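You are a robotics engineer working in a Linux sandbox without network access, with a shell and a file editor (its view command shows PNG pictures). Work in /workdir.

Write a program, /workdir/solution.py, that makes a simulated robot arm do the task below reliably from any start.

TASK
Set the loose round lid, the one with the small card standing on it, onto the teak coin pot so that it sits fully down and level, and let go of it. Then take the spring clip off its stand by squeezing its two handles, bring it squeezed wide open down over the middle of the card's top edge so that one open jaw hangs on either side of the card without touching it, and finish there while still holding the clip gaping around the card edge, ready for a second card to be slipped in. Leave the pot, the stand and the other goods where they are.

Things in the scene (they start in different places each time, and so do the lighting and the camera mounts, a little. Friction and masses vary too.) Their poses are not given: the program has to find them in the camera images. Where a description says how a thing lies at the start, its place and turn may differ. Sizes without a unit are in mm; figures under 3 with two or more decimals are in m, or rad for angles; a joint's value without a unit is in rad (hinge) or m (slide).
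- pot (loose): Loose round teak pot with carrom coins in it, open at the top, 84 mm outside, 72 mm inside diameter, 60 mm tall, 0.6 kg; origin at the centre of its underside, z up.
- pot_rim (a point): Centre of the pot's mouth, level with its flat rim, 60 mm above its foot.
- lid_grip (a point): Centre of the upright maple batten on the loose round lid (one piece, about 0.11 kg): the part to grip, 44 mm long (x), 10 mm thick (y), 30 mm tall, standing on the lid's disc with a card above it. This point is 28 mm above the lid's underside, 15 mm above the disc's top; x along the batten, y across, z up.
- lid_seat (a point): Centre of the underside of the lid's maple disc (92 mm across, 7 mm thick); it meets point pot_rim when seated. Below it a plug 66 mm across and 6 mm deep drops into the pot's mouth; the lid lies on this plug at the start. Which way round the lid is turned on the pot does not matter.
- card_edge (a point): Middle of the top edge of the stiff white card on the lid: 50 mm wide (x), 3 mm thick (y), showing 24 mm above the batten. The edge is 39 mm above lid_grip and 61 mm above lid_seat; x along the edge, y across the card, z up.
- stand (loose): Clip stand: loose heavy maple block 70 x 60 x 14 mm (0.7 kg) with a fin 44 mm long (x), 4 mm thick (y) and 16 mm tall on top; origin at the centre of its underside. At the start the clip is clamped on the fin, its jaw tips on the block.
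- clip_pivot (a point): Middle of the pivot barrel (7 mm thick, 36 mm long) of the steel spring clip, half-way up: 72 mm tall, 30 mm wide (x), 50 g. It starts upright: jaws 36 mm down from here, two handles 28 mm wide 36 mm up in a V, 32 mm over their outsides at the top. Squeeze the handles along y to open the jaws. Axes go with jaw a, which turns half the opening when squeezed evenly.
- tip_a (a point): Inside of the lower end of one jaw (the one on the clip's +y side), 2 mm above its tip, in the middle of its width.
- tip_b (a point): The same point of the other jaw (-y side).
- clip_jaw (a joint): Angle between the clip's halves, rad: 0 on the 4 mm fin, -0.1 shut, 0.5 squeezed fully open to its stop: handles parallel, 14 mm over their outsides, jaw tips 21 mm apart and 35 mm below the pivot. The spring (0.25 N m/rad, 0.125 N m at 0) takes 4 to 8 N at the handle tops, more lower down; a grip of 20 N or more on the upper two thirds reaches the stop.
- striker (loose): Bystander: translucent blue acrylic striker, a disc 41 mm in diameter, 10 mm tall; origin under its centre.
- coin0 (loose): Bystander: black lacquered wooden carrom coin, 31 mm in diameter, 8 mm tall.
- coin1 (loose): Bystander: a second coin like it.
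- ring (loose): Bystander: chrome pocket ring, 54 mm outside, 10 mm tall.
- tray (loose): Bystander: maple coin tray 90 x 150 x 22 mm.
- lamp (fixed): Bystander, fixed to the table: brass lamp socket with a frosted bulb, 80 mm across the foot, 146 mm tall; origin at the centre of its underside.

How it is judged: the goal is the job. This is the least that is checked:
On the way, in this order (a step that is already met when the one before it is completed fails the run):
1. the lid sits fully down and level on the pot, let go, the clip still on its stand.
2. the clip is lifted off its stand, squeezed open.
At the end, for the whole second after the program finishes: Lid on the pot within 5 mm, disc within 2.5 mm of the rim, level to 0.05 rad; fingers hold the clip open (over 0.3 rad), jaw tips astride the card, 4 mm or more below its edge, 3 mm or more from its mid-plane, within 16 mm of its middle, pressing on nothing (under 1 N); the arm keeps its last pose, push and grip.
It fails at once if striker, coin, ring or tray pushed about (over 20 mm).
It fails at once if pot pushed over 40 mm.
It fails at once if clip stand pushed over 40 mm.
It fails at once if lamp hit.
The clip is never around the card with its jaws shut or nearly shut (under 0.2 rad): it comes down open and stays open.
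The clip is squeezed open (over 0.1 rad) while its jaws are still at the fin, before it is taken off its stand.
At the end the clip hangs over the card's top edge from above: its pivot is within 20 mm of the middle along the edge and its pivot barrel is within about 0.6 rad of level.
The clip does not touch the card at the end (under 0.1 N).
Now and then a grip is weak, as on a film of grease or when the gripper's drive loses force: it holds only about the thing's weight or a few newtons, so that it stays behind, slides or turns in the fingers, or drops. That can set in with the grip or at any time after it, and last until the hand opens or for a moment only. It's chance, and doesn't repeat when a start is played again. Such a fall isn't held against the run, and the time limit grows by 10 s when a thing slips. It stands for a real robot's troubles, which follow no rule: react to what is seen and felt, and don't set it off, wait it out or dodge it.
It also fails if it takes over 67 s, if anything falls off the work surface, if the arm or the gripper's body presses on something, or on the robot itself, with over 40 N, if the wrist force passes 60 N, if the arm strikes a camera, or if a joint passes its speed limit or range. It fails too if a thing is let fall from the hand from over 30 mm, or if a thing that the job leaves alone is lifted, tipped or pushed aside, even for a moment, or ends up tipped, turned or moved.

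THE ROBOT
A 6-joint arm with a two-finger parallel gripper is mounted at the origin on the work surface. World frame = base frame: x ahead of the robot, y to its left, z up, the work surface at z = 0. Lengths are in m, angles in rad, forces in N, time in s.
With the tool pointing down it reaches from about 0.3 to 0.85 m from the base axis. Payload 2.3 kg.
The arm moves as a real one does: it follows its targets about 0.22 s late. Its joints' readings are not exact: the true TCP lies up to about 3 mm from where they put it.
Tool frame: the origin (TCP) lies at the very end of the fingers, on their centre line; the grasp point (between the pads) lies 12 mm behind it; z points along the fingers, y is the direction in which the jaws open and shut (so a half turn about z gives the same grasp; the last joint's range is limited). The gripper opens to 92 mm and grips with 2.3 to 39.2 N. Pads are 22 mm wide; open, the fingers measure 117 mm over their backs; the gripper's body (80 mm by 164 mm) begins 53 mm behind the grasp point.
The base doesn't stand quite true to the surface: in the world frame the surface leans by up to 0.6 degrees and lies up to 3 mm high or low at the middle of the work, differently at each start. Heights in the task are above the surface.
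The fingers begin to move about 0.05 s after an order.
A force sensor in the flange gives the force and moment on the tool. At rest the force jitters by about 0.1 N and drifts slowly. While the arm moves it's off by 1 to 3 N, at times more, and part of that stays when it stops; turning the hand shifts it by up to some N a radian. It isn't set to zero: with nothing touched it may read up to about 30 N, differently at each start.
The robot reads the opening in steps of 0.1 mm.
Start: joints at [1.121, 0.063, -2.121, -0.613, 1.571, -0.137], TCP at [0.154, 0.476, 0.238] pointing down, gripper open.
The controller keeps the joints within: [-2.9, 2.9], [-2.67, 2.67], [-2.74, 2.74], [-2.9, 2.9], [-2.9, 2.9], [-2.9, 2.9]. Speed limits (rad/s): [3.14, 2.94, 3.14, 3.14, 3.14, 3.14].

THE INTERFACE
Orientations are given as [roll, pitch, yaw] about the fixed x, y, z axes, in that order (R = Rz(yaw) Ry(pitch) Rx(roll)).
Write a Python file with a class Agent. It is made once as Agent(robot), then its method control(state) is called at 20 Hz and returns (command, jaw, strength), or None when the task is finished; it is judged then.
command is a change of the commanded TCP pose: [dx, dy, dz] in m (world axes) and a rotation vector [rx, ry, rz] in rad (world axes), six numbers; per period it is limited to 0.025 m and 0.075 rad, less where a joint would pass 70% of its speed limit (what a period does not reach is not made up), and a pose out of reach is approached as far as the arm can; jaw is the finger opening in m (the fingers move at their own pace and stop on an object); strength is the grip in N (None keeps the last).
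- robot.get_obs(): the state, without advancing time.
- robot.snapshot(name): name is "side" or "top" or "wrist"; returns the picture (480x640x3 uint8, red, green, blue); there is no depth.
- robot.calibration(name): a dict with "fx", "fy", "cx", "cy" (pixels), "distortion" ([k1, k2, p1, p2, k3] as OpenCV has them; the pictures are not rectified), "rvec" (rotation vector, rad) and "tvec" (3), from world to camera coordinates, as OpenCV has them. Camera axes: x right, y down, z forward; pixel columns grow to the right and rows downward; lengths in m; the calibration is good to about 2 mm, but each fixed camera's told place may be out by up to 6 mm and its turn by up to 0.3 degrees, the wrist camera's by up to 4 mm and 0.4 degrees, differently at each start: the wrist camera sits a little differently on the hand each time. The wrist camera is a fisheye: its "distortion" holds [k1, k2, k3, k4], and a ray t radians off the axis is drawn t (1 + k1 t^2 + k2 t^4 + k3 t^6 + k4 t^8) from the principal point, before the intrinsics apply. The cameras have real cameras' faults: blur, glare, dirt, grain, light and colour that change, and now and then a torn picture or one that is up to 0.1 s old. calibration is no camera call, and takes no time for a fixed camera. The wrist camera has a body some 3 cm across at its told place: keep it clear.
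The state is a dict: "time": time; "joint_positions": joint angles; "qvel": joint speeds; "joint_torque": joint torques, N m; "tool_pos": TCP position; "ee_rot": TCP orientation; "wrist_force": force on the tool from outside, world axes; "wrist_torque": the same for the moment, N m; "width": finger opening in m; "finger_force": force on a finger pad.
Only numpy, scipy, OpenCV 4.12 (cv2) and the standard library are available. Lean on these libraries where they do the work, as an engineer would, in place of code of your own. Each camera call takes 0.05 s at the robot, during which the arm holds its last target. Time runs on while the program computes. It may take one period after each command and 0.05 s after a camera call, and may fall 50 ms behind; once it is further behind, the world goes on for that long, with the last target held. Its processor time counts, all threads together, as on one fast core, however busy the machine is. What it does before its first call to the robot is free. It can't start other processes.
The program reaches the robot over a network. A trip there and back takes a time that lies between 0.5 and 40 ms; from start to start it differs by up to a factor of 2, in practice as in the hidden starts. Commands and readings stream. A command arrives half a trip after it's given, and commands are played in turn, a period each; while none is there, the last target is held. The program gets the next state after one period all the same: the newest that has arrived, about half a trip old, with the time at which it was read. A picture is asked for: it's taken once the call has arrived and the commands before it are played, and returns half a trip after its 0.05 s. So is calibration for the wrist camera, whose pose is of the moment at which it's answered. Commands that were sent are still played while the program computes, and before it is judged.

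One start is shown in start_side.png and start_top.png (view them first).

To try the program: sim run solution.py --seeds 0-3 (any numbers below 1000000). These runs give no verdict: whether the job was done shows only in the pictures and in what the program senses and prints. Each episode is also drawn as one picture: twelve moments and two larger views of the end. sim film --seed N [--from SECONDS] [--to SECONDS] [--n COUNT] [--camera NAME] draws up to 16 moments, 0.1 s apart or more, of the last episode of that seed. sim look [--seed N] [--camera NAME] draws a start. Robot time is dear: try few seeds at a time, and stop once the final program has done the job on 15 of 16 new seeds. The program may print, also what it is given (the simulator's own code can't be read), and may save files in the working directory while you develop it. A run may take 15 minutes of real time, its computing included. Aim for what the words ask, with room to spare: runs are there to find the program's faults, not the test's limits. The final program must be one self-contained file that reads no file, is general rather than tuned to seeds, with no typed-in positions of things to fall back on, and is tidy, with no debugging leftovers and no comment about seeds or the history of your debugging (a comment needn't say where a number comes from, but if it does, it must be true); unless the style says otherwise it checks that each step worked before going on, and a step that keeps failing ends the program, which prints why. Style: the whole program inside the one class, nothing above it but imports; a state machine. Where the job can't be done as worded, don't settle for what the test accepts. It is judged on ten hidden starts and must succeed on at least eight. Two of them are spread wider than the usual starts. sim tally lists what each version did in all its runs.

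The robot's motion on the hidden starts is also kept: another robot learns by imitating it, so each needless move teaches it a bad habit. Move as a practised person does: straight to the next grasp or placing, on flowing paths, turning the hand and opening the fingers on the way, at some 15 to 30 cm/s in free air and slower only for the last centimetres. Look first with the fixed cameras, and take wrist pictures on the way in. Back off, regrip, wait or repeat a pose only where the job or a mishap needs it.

View /workdir/start_side.png

View /workdir/start_top.png

```bash
cd /workdir; ls -la; sim --help; nproc; python3 -c "import sys,cv2,scipy,numpy;print(sys.version,cv2.__version__,scipy.__version__,numpy.__version__)"; pip list 2>/dev/null
```

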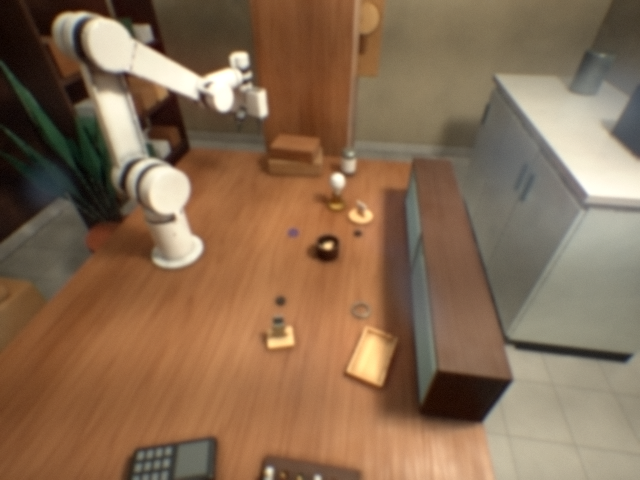

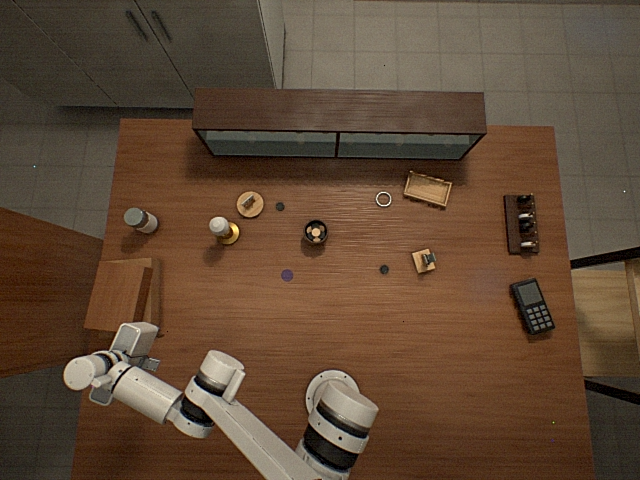

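```text
total 900
drwxr-xr-x  3 agent agent   4096 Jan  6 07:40 .
drwxr-xr-x 23 root  root    4096 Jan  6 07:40 ..
drwxr-xr-x  2 agent agent   4096 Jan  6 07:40 pics
-rw-r--r--  1 agent agent 392422 Jan  1  1970 start_side.png
-rw-r--r--  1 agent agent 512297 Jan  1  1970 start_top.png
usage: sim [-h] {run,look,film,tally} ...

positional arguments:
  {run,look,film,tally}

options:
  -h, --help            show this help message and exit
4
3.13.15 (main, Aug  5 2026, 12:25:43) [GCC 15.3.0] 4.12.0 1.16.1 2.3.5
```

```bash
cd /workdir; for c in run look film tally; do sim $c --help; done; ls pics; for s in 0 1 2 3 4 5; do sim look --seed $s; done; ls pics
```

```text
usage: sim run [-h] [--seeds SEEDS] [--film] program

positional arguments:
  program

options:
  -h, --help     show this help message and exit
  --seeds SEEDS
  --film
usage: sim look [-h] [--seed SEED] [--camera CAMERA]

options:
  -h, --help       show this help message and exit
  --seed SEED
  --camera CAMERA
usage: sim film [-h] [--seed SEED] [--from START] [--to STOP] [--n N]
                [--camera CAMERA]

options:
  -h, --help       show this help message and exit
  --seed SEED
  --from START
  --to STOP
  --n N
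  --camera CAMERA
usage: sim tally [-h] [program]

positional arguments:
  program

options:
  -h, --help  show this help message and exit
picture: /workdir/pics/look_1.png
picture: /workdir/pics/look_2.png
picture: /workdir/pics/look_3.png
picture: /workdir/pics/look_4.png
picture: /workdir/pics/look_5.png
picture: /workdir/pics/look_6.png
look_1.png
look_2.png
look_3.png
look_4.png
look_5.png
look_6.png
```

```bash
cd /workdir; python3 -c "
import cv2,numpy as np
im=[cv2.imread(f'pics/look_{i}.png') for i in range(1,7)]
print([i.shape for i in im])
cv2.imwrite('m.png',np.vstack([np.hstack(im[:3]),np.hstack(im[3:])]))
"; sim look --seed 0 --camera wrist; sim look --seed 0 --camera top
```

View /workdir/m.png

View /workdir/pics/look_7.png

```text
[(480, 640, 3), (480, 640, 3), (480, 640, 3), (480, 640, 3), (480, 640, 3), (480, 640, 3)]
picture: /workdir/pics/look_7.png
picture: /workdir/pics/look_8.png
```

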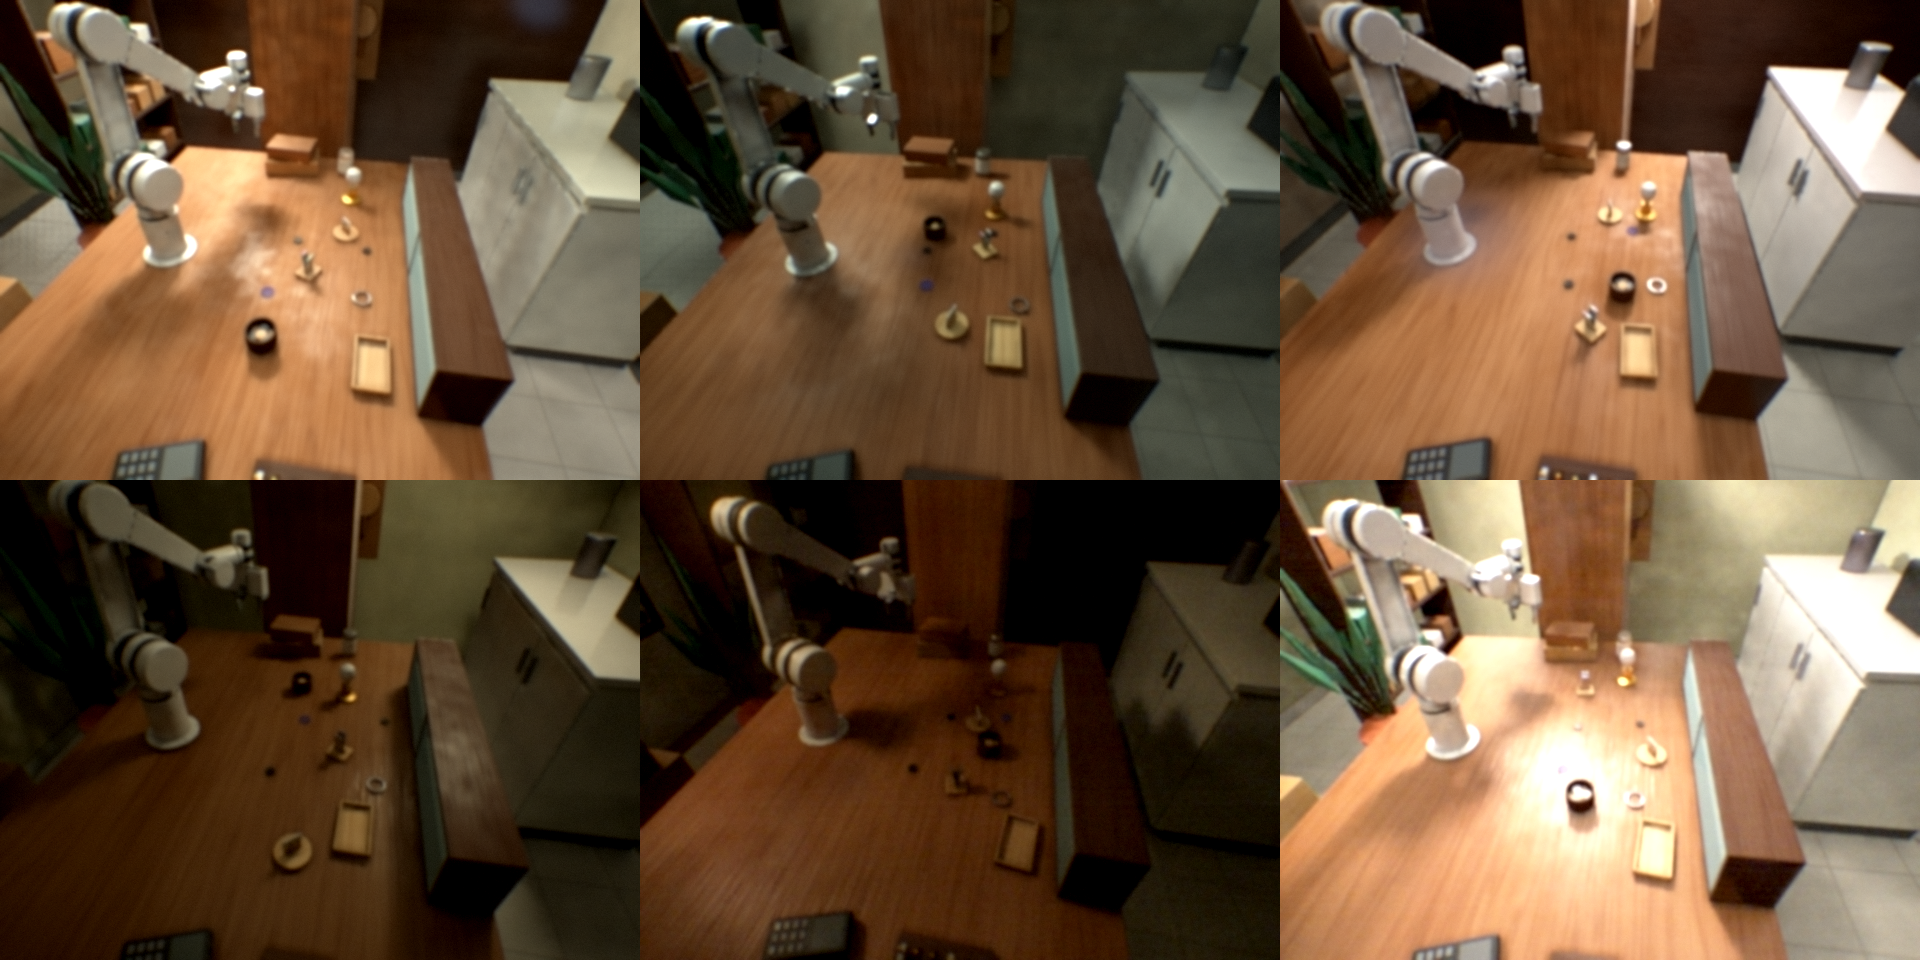

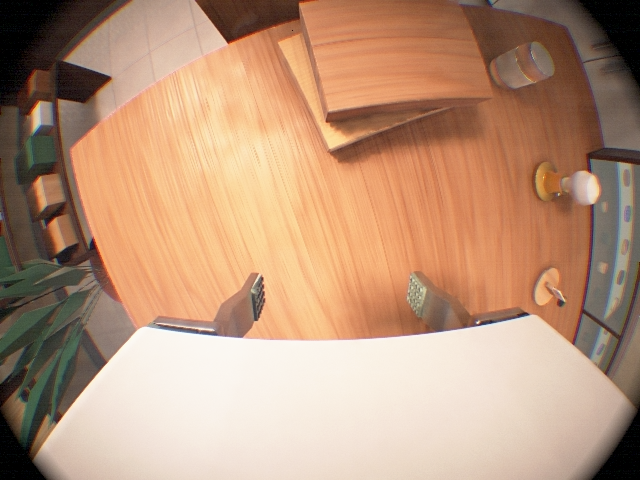

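```bash
cd /workdir; mkdir -p data; cat > probe0.py <<'E'
import numpy as np, cv2, pickle, time, os
class Agent:
    def __init__(s, robot):
        s.r=robot
    def control(s, st):
        d={'st':st}
        for n in ['top','side','wrist']:
            d[n]=[s.r.snapshot(n) for _ in range(3 if n=='top' else 1)]
            d[n+'_cal']=s.r.calibration(n)
        k=len([f for f in os.listdir('/workdir/data') if f.startswith('s_')])
        pickle.dump(d,open(f'/workdir/data/s_{time.time():.3f}_{os.getpid()}.pkl','wb'))
        print({k:v for k,v in d.items() if k.endswith('cal') or k=='st'})
        return None
E
time sim run probe0.py --seeds 0; ls data pics
```

```text
seed 0: ran (1.59 s)
  peaks (forces smoothed over 0.04 s; joint_speed as a share of its limit): {'wrist_N': 0.03, 'joint_speed': 0.0}
  printed:
    {'st': {'time': 0.0, 'joint_positions': array([ 1.12099383,  0.06341366, -2.12077819, -0.61255895,  1.57080104,
           -0.13701773]), 'qvel': array([ 7.14782834e-04, -2.62778621e-04, -1.35033246e-03, -3.30074572e-04,
           -1.09747700e-03, -6.93631812e-05]), 'joint_torque': array([ 1.37119265e-02, -1.82677106e+01,  1.57677677e+01, -3.73706207e+00,
           -9.46607998e-03,  1.49476565e-02]), 'tool_pos': array([0.15376322, 0.4755652 , 0.23827392]), 'ee_rot': array([-3.14147372e+00,  8.28088164e-04,  1.25801160e+00]), 'wrist_force': array([  5.98497715,  11.43887171, -19.15601064]), 'wrist_torque': array([ 0.28163553, -0.35791174, -0.12457764]), 'finger_force': 0.0, 'width': 0.09179999999999999}, 'top_cal': {'fx': 350.0733333333333, 'fy': 350.0733333333333, 'cx': 318.3, 'cy': 240.21333333333334, 'distortion': array([0., 0., 0., 0., 0.]), 'rvec': array([ 2.08197936, -2.13801958,  0.21362697]), 'tvec': array([0.03795308, 0.5129541 , 1.10772029])}, 'side_cal': {'fx': 349.2266666666667, 'fy': 349.2266666666667, 'cx': 317.3666666666666, 'cy': 245.17999999999998, 'distortion': array([0., 0., 0., 0., 0.]), 'rvec': array([ 2.25761442,  0.17022525, -0.06937736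]), 'tvec': array([-0.50984593,  0.02146627,  1.21721621])}, 'wrist_cal': {'fx': 265.145, 'fy': 265.475, 'cx': 315.96, 'cy': 238.75, 'distortion': array([-1.84e-02, -1.22e-03, -1.33e-03,  4.00e-05]), 'rvec': array([-2.84585481,  0.44921842,  0.06117809]), 'tvec': array([0.01297117, 0.44873213, 0.52614192])}}
1 run
data:
s_1799221311.753_1353.pkl

pics:
look_1.png
look_2.png
look_3.png
look_4.png
look_5.png
look_6.png
look_7.png
look_8.png

real	0m2.952s
user	0m0.025s
sys	0m0.008s
```

```bash
cd /workdir; mv data/s_*.pkl data/start_0.pkl; for s in $(seq 1 23); do sim run probe0.py --seeds $s >/dev/null; mv data/s_*.pkl data/start_$s.pkl; done; python3 -c "
import cv2,numpy as np,pickle
from scipy.spatial.transform import Rotation as R
np.set_printoptions(precision=4,suppress=True)
ims=[]
for s in range(24):
    d=pickle.load(open(f'data/start_{s}.pkl','rb'))
    ims.append(d['top'][0][100:340,120:520,::-1])
    if s<6:
      for n in ['top','side','wrist']:
        c=d[n+'_cal'];Rm=R.from_rotvec(c['rvec']).as_matrix();p=-Rm.T@c['tvec']
        if n=='wrist':
            Rt=R.from_euler('xyz',d['st']['ee_rot']).as_matrix()
            print(n,Rt.T@(p-d['st']['tool_pos']),(Rt.T@Rm.T).ravel(),c['fx'],c['cx'],c['distortion'])
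        else: print(n,p,c['fx'],c['distortion'])
for k in range(2):
  cv2.imwrite(f'm{k}.png',cv2.resize(np.vstack([np.hstack(ims[k*12+i*3:k*12+i*3+3]) for i in range(4)]),None,fx=1.5,fy=1.5,interpolation=cv2.INTER_CUBIC))
"
```

View /workdir/m0.png

View /workdir/m1.png

```text
top [0.2753 0.0216 1.1897] 350.0733333333333 [0. 0. 0. 0. 0.]
side [ 0.6334 -0.8396  0.7974] 349.2266666666667 [0. 0. 0. 0. 0.]
wrist [ 0.0703 -0.0122 -0.153 ] [-0.0005 -0.9658 -0.2594  1.     -0.0002 -0.0011  0.0011 -0.2594  0.9658] 265.145 315.96 [-0.0184 -0.0012 -0.0013  0.    ]
top [0.2676 0.0395 1.21  ] 350.0733333333333 [0. 0. 0. 0. 0.]
side [ 0.6396 -0.8204  0.8133] 349.2266666666667 [0. 0. 0. 0. 0.]
wrist [ 0.0703 -0.0122 -0.153 ] [-0.0005 -0.9658 -0.2594  1.     -0.0002 -0.0011  0.0011 -0.2594  0.9658] 265.145 315.96 [-0.0184 -0.0012 -0.0013  0.    ]
top [0.2669 0.0474 1.2125] 350.0733333333333 [0. 0. 0. 0. 0.]
side [ 0.6277 -0.8227  0.8295] 349.2266666666667 [0. 0. 0. 0. 0.]
wrist [ 0.0703 -0.0122 -0.153 ] [-0.0005 -0.9658 -0.2594  1.     -0.0002 -0.0011  0.0011 -0.2594  0.9658] 265.145 315.96 [-0.0184 -0.0012 -0.0013  0.    ]
top [0.27   0.0355 1.2097] 350.0733333333333 [0. 0. 0. 0. 0.]
side [ 0.6049 -0.8136  0.7966] 349.2266666666667 [0. 0. 0. 0. 0.]
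wrist [ 0.0703 -0.0122 -0.153 ] [-0.0005 -0.9658 -0.2594  1.     -0.0002 -0.0011  0.001  -0.2594  0.9658] 265.145 315.96 [-0.0184 -0.0012 -0.0013  0.    ]
top [0.2658 0.0279 1.2159] 350.0733333333333 [0. 0. 0. 0. 0.]
side [ 0.6534 -0.8465  0.8322] 349.2266666666667 [0. 0. 0. 0. 0.]
wrist [ 0.0703 -0.0122 -0.153 ] [-0.0005 -0.9658 -0.2594  1.     -0.0002 -0.0011  0.001  -0.2594  0.9658] 265.145 315.96 [-0.0184 -0.0012 -0.0013  0.    ]
top [0.2678 0.0404 1.1984] 350.0733333333333 [0. 0. 0. 0. 0.]
side [ 0.616  -0.8311  0.8112] 349.2266666666667 [0. 0. 0. 0. 0.]
wrist [ 0.0703 -0.0122 -0.153 ] [-0.0005 -0.9658 -0.2595  1.     -0.0002 -0.0011  0.0011 -0.2595  0.9658] 265.145 315.96 [-0.0184 -0.0012 -0.0013  0.    ]
```

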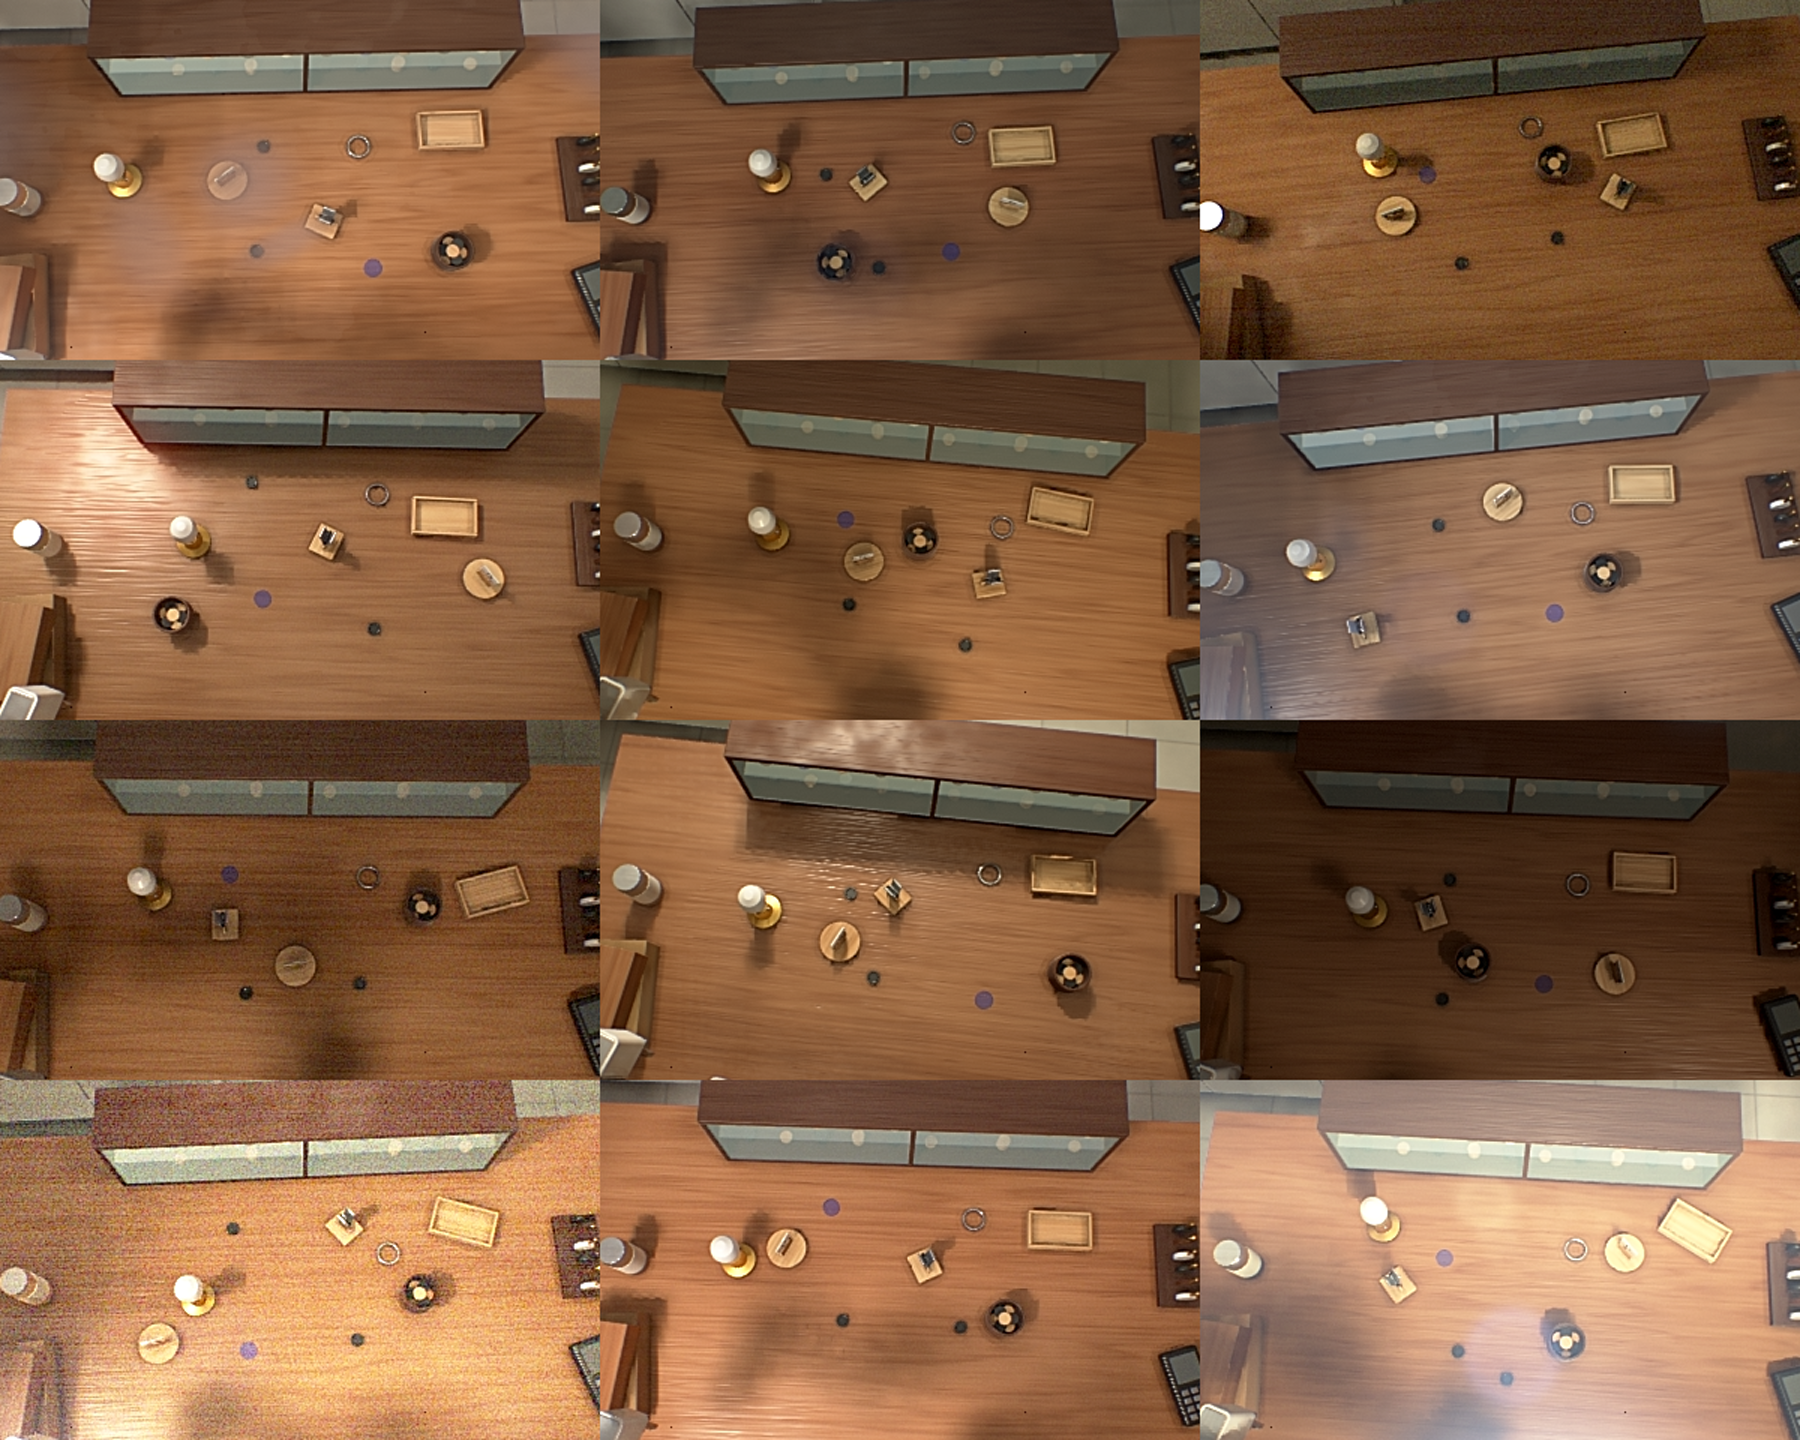

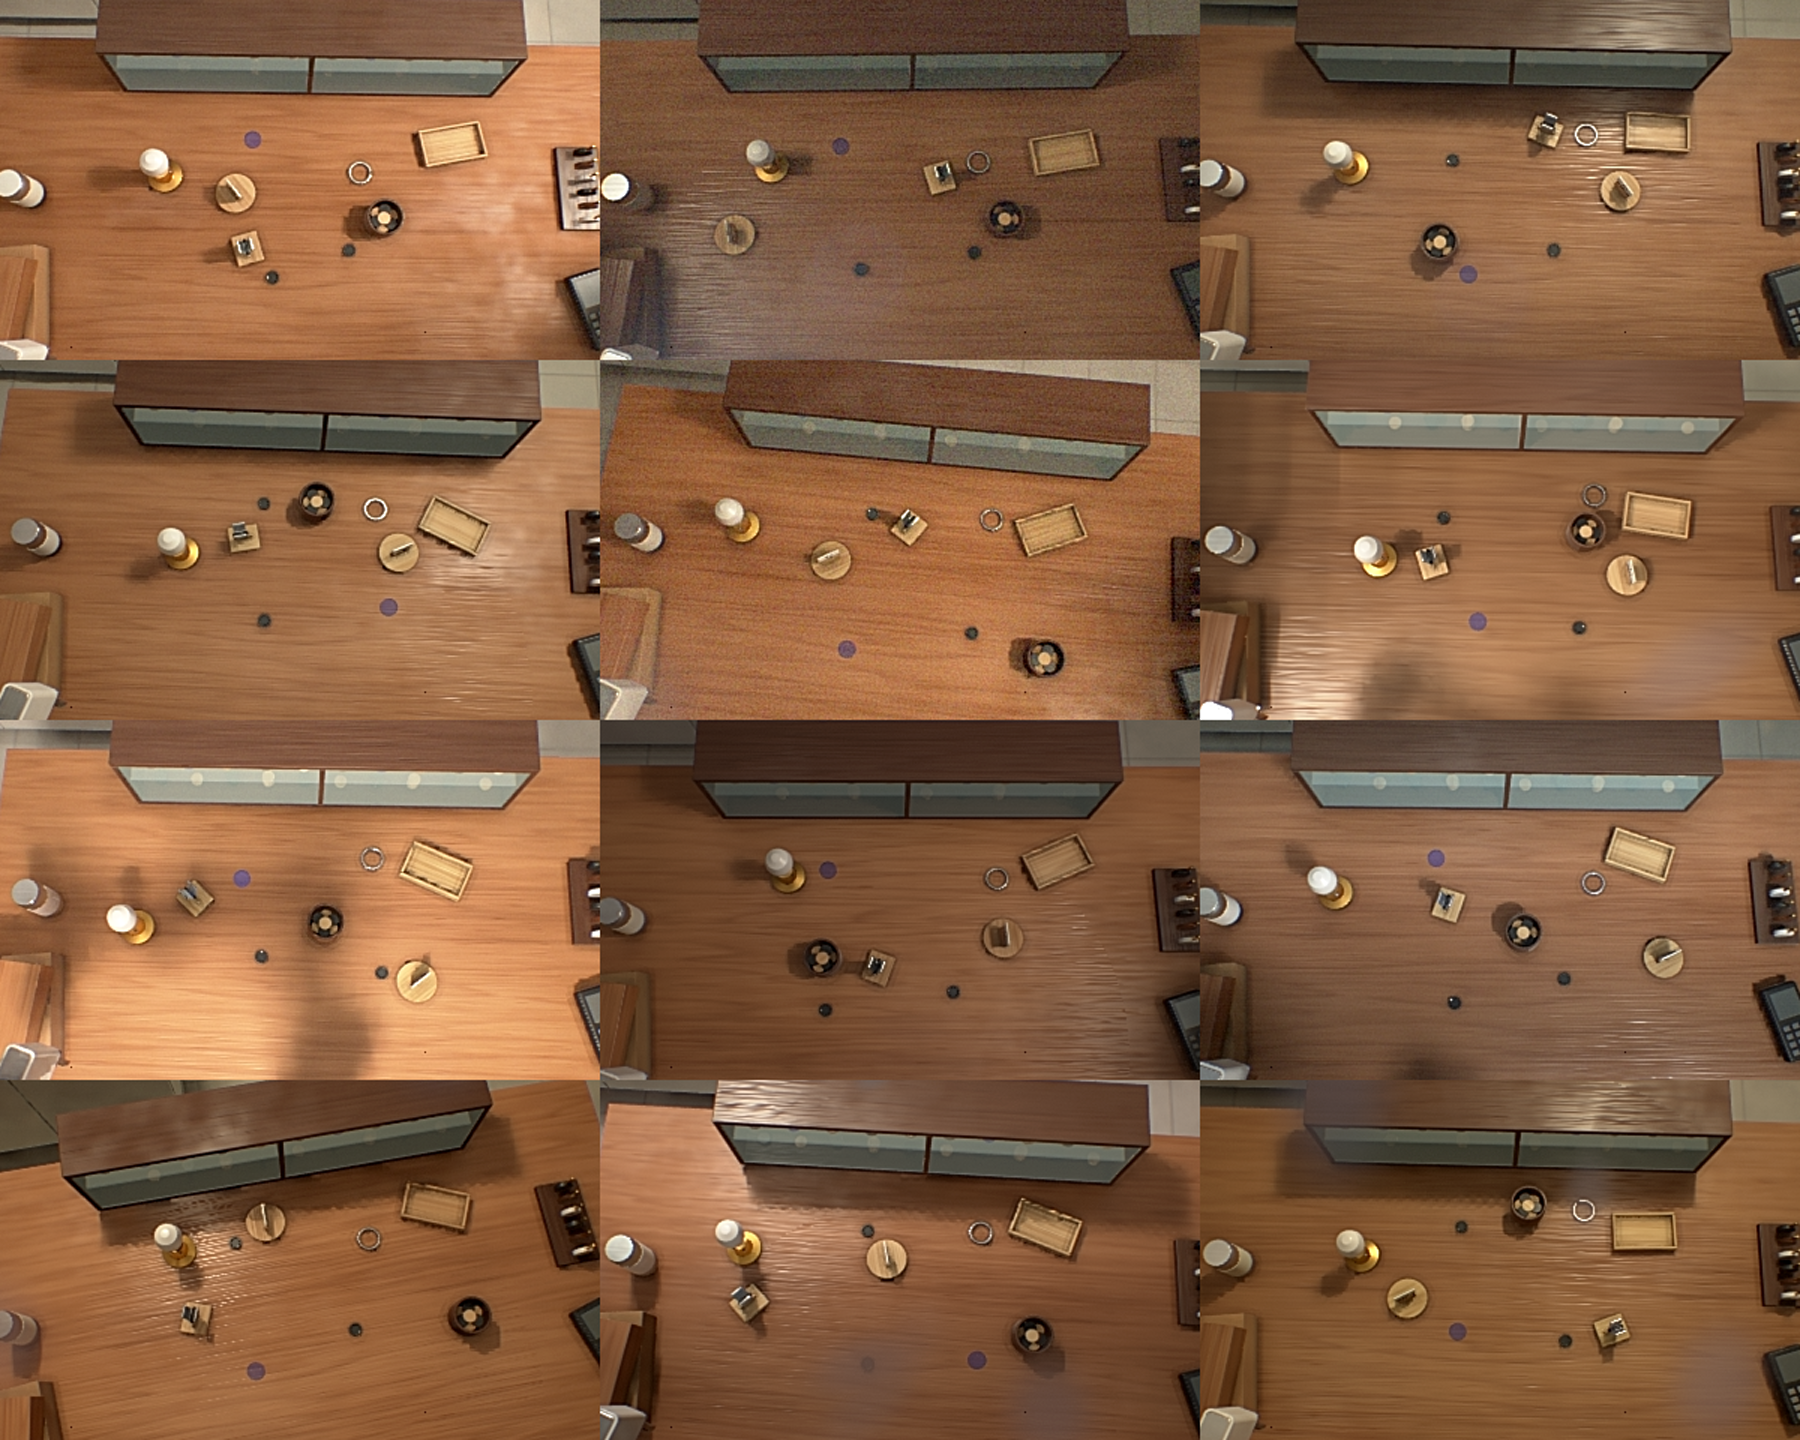

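```bash
cd /workdir; cat > util.py <<'E'
import cv2,numpy as np,pickle
from scipy.spatial.transform import Rotation as R
np.set_printoptions(precision=4,suppress=True,linewidth=160)
def load(s): return pickle.load(open(f'/workdir/data/start_{s}.pkl','rb'))
def proj(c,P):
    q=P@R.from_rotvec(c['rvec']).as_matrix().T+c['tvec']
    return np.stack([c['fx']*q[...,0]/q[...,2]+c['cx'],c['fy']*q[...,1]/q[...,2]+c['cy']],-1)
def rect(im,c,z,x0,x1,y0,y1,res):
    X,Y=np.meshgrid(np.arange(x1,x0,-res),np.arange(y1,y0,-res),indexing='ij')
    uv=proj(c,np.stack([X,Y,np.full_like(X,z)],-1)).astype(np.float32)
    return cv2.remap(im,uv[...,0],uv[...,1],cv2.INTER_CUBIC)
E
python3 -c "
from util import *
o=[]
for s in (10,21):
  d=load(s);im=np.mean(d['top'],0).astype(np.uint8)
  r=rect(im,d['top_cal'],0.0,0.2,0.9,-0.6,0.6,0.001)[...,::-1].copy()
  for x in range(0,700,100): cv2.putText(r,f'{0.9-x/1000:.1f}',(0,x),0,.5,(255,255,255)); r[x,::8]=255
  for y in range(0,1200,100): cv2.putText(r,f'{0.6-y/1000:.1f}',(y,690),0,.5,(255,255,255)); r[::8,y]=255
  o.append(r)
cv2.imwrite('m.png',np.vstack(o))
"
```

View /workdir/m.png

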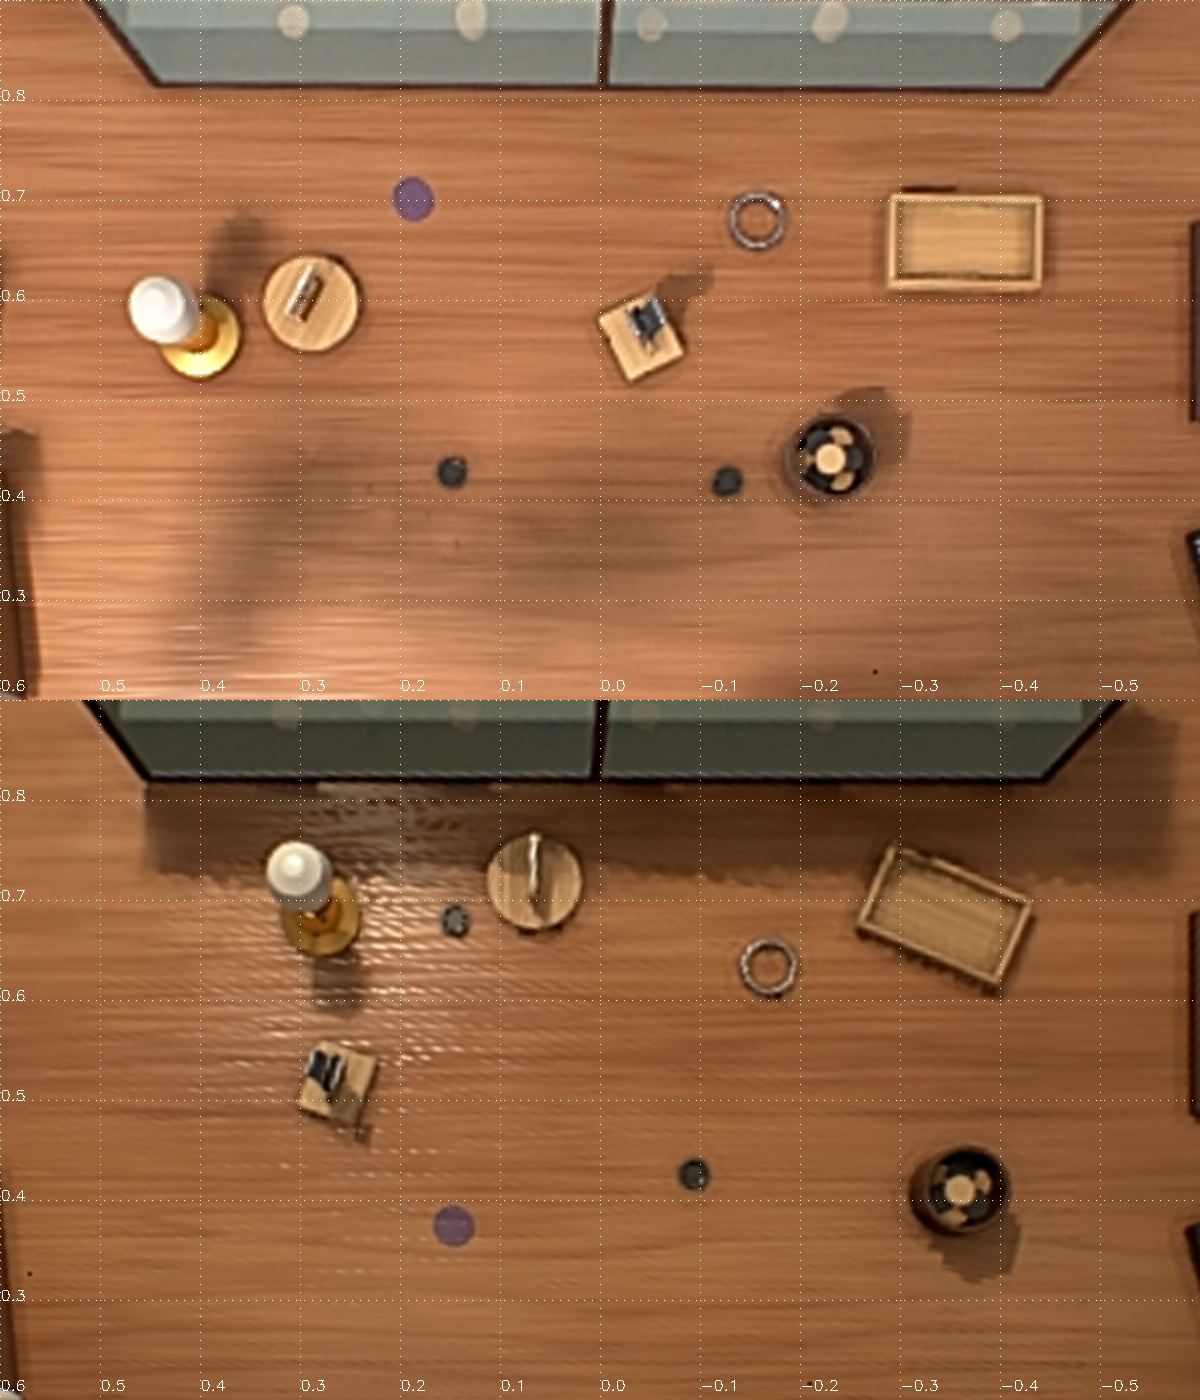

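```bash
cd /workdir; python3 -c "
from util import *
o=[]
for s in (0,3,6,8,9,11,13,21):
  d=load(s);im=np.mean(d['top'],0).astype(np.float32)
  r=rect(im,d['top_cal'],0.013,0.28,0.8,-0.52,0.52,0.0025)
  L=np.log(np.maximum(cv2.GaussianBlur(r,(0,0),0.8),0)+6)
  f=[]
  for a,g in ((L[...,1],150),(L[...,1]-L[...,0],600),(L[...,2]-L[...,1],400)):
    u=np.clip(a*40+(0 if g==150 else 128),0,255).astype(np.uint8)
    bg=cv2.GaussianBlur(cv2.medianBlur(u,71).astype(np.float32),(0,0),5)
    bg=(bg-(0 if g==150 else 128))/40
    f.append(cv2.cvtColor(np.clip(128+g*(a-bg),0,255).astype(np.uint8),cv2.COLOR_GRAY2BGR))
  o.append(np.hstack([np.clip(r[...,::-1],0,255).astype(np.uint8)]+f))
cv2.imwrite('m.png',np.vstack(o))
"
```

View /workdir/m.png

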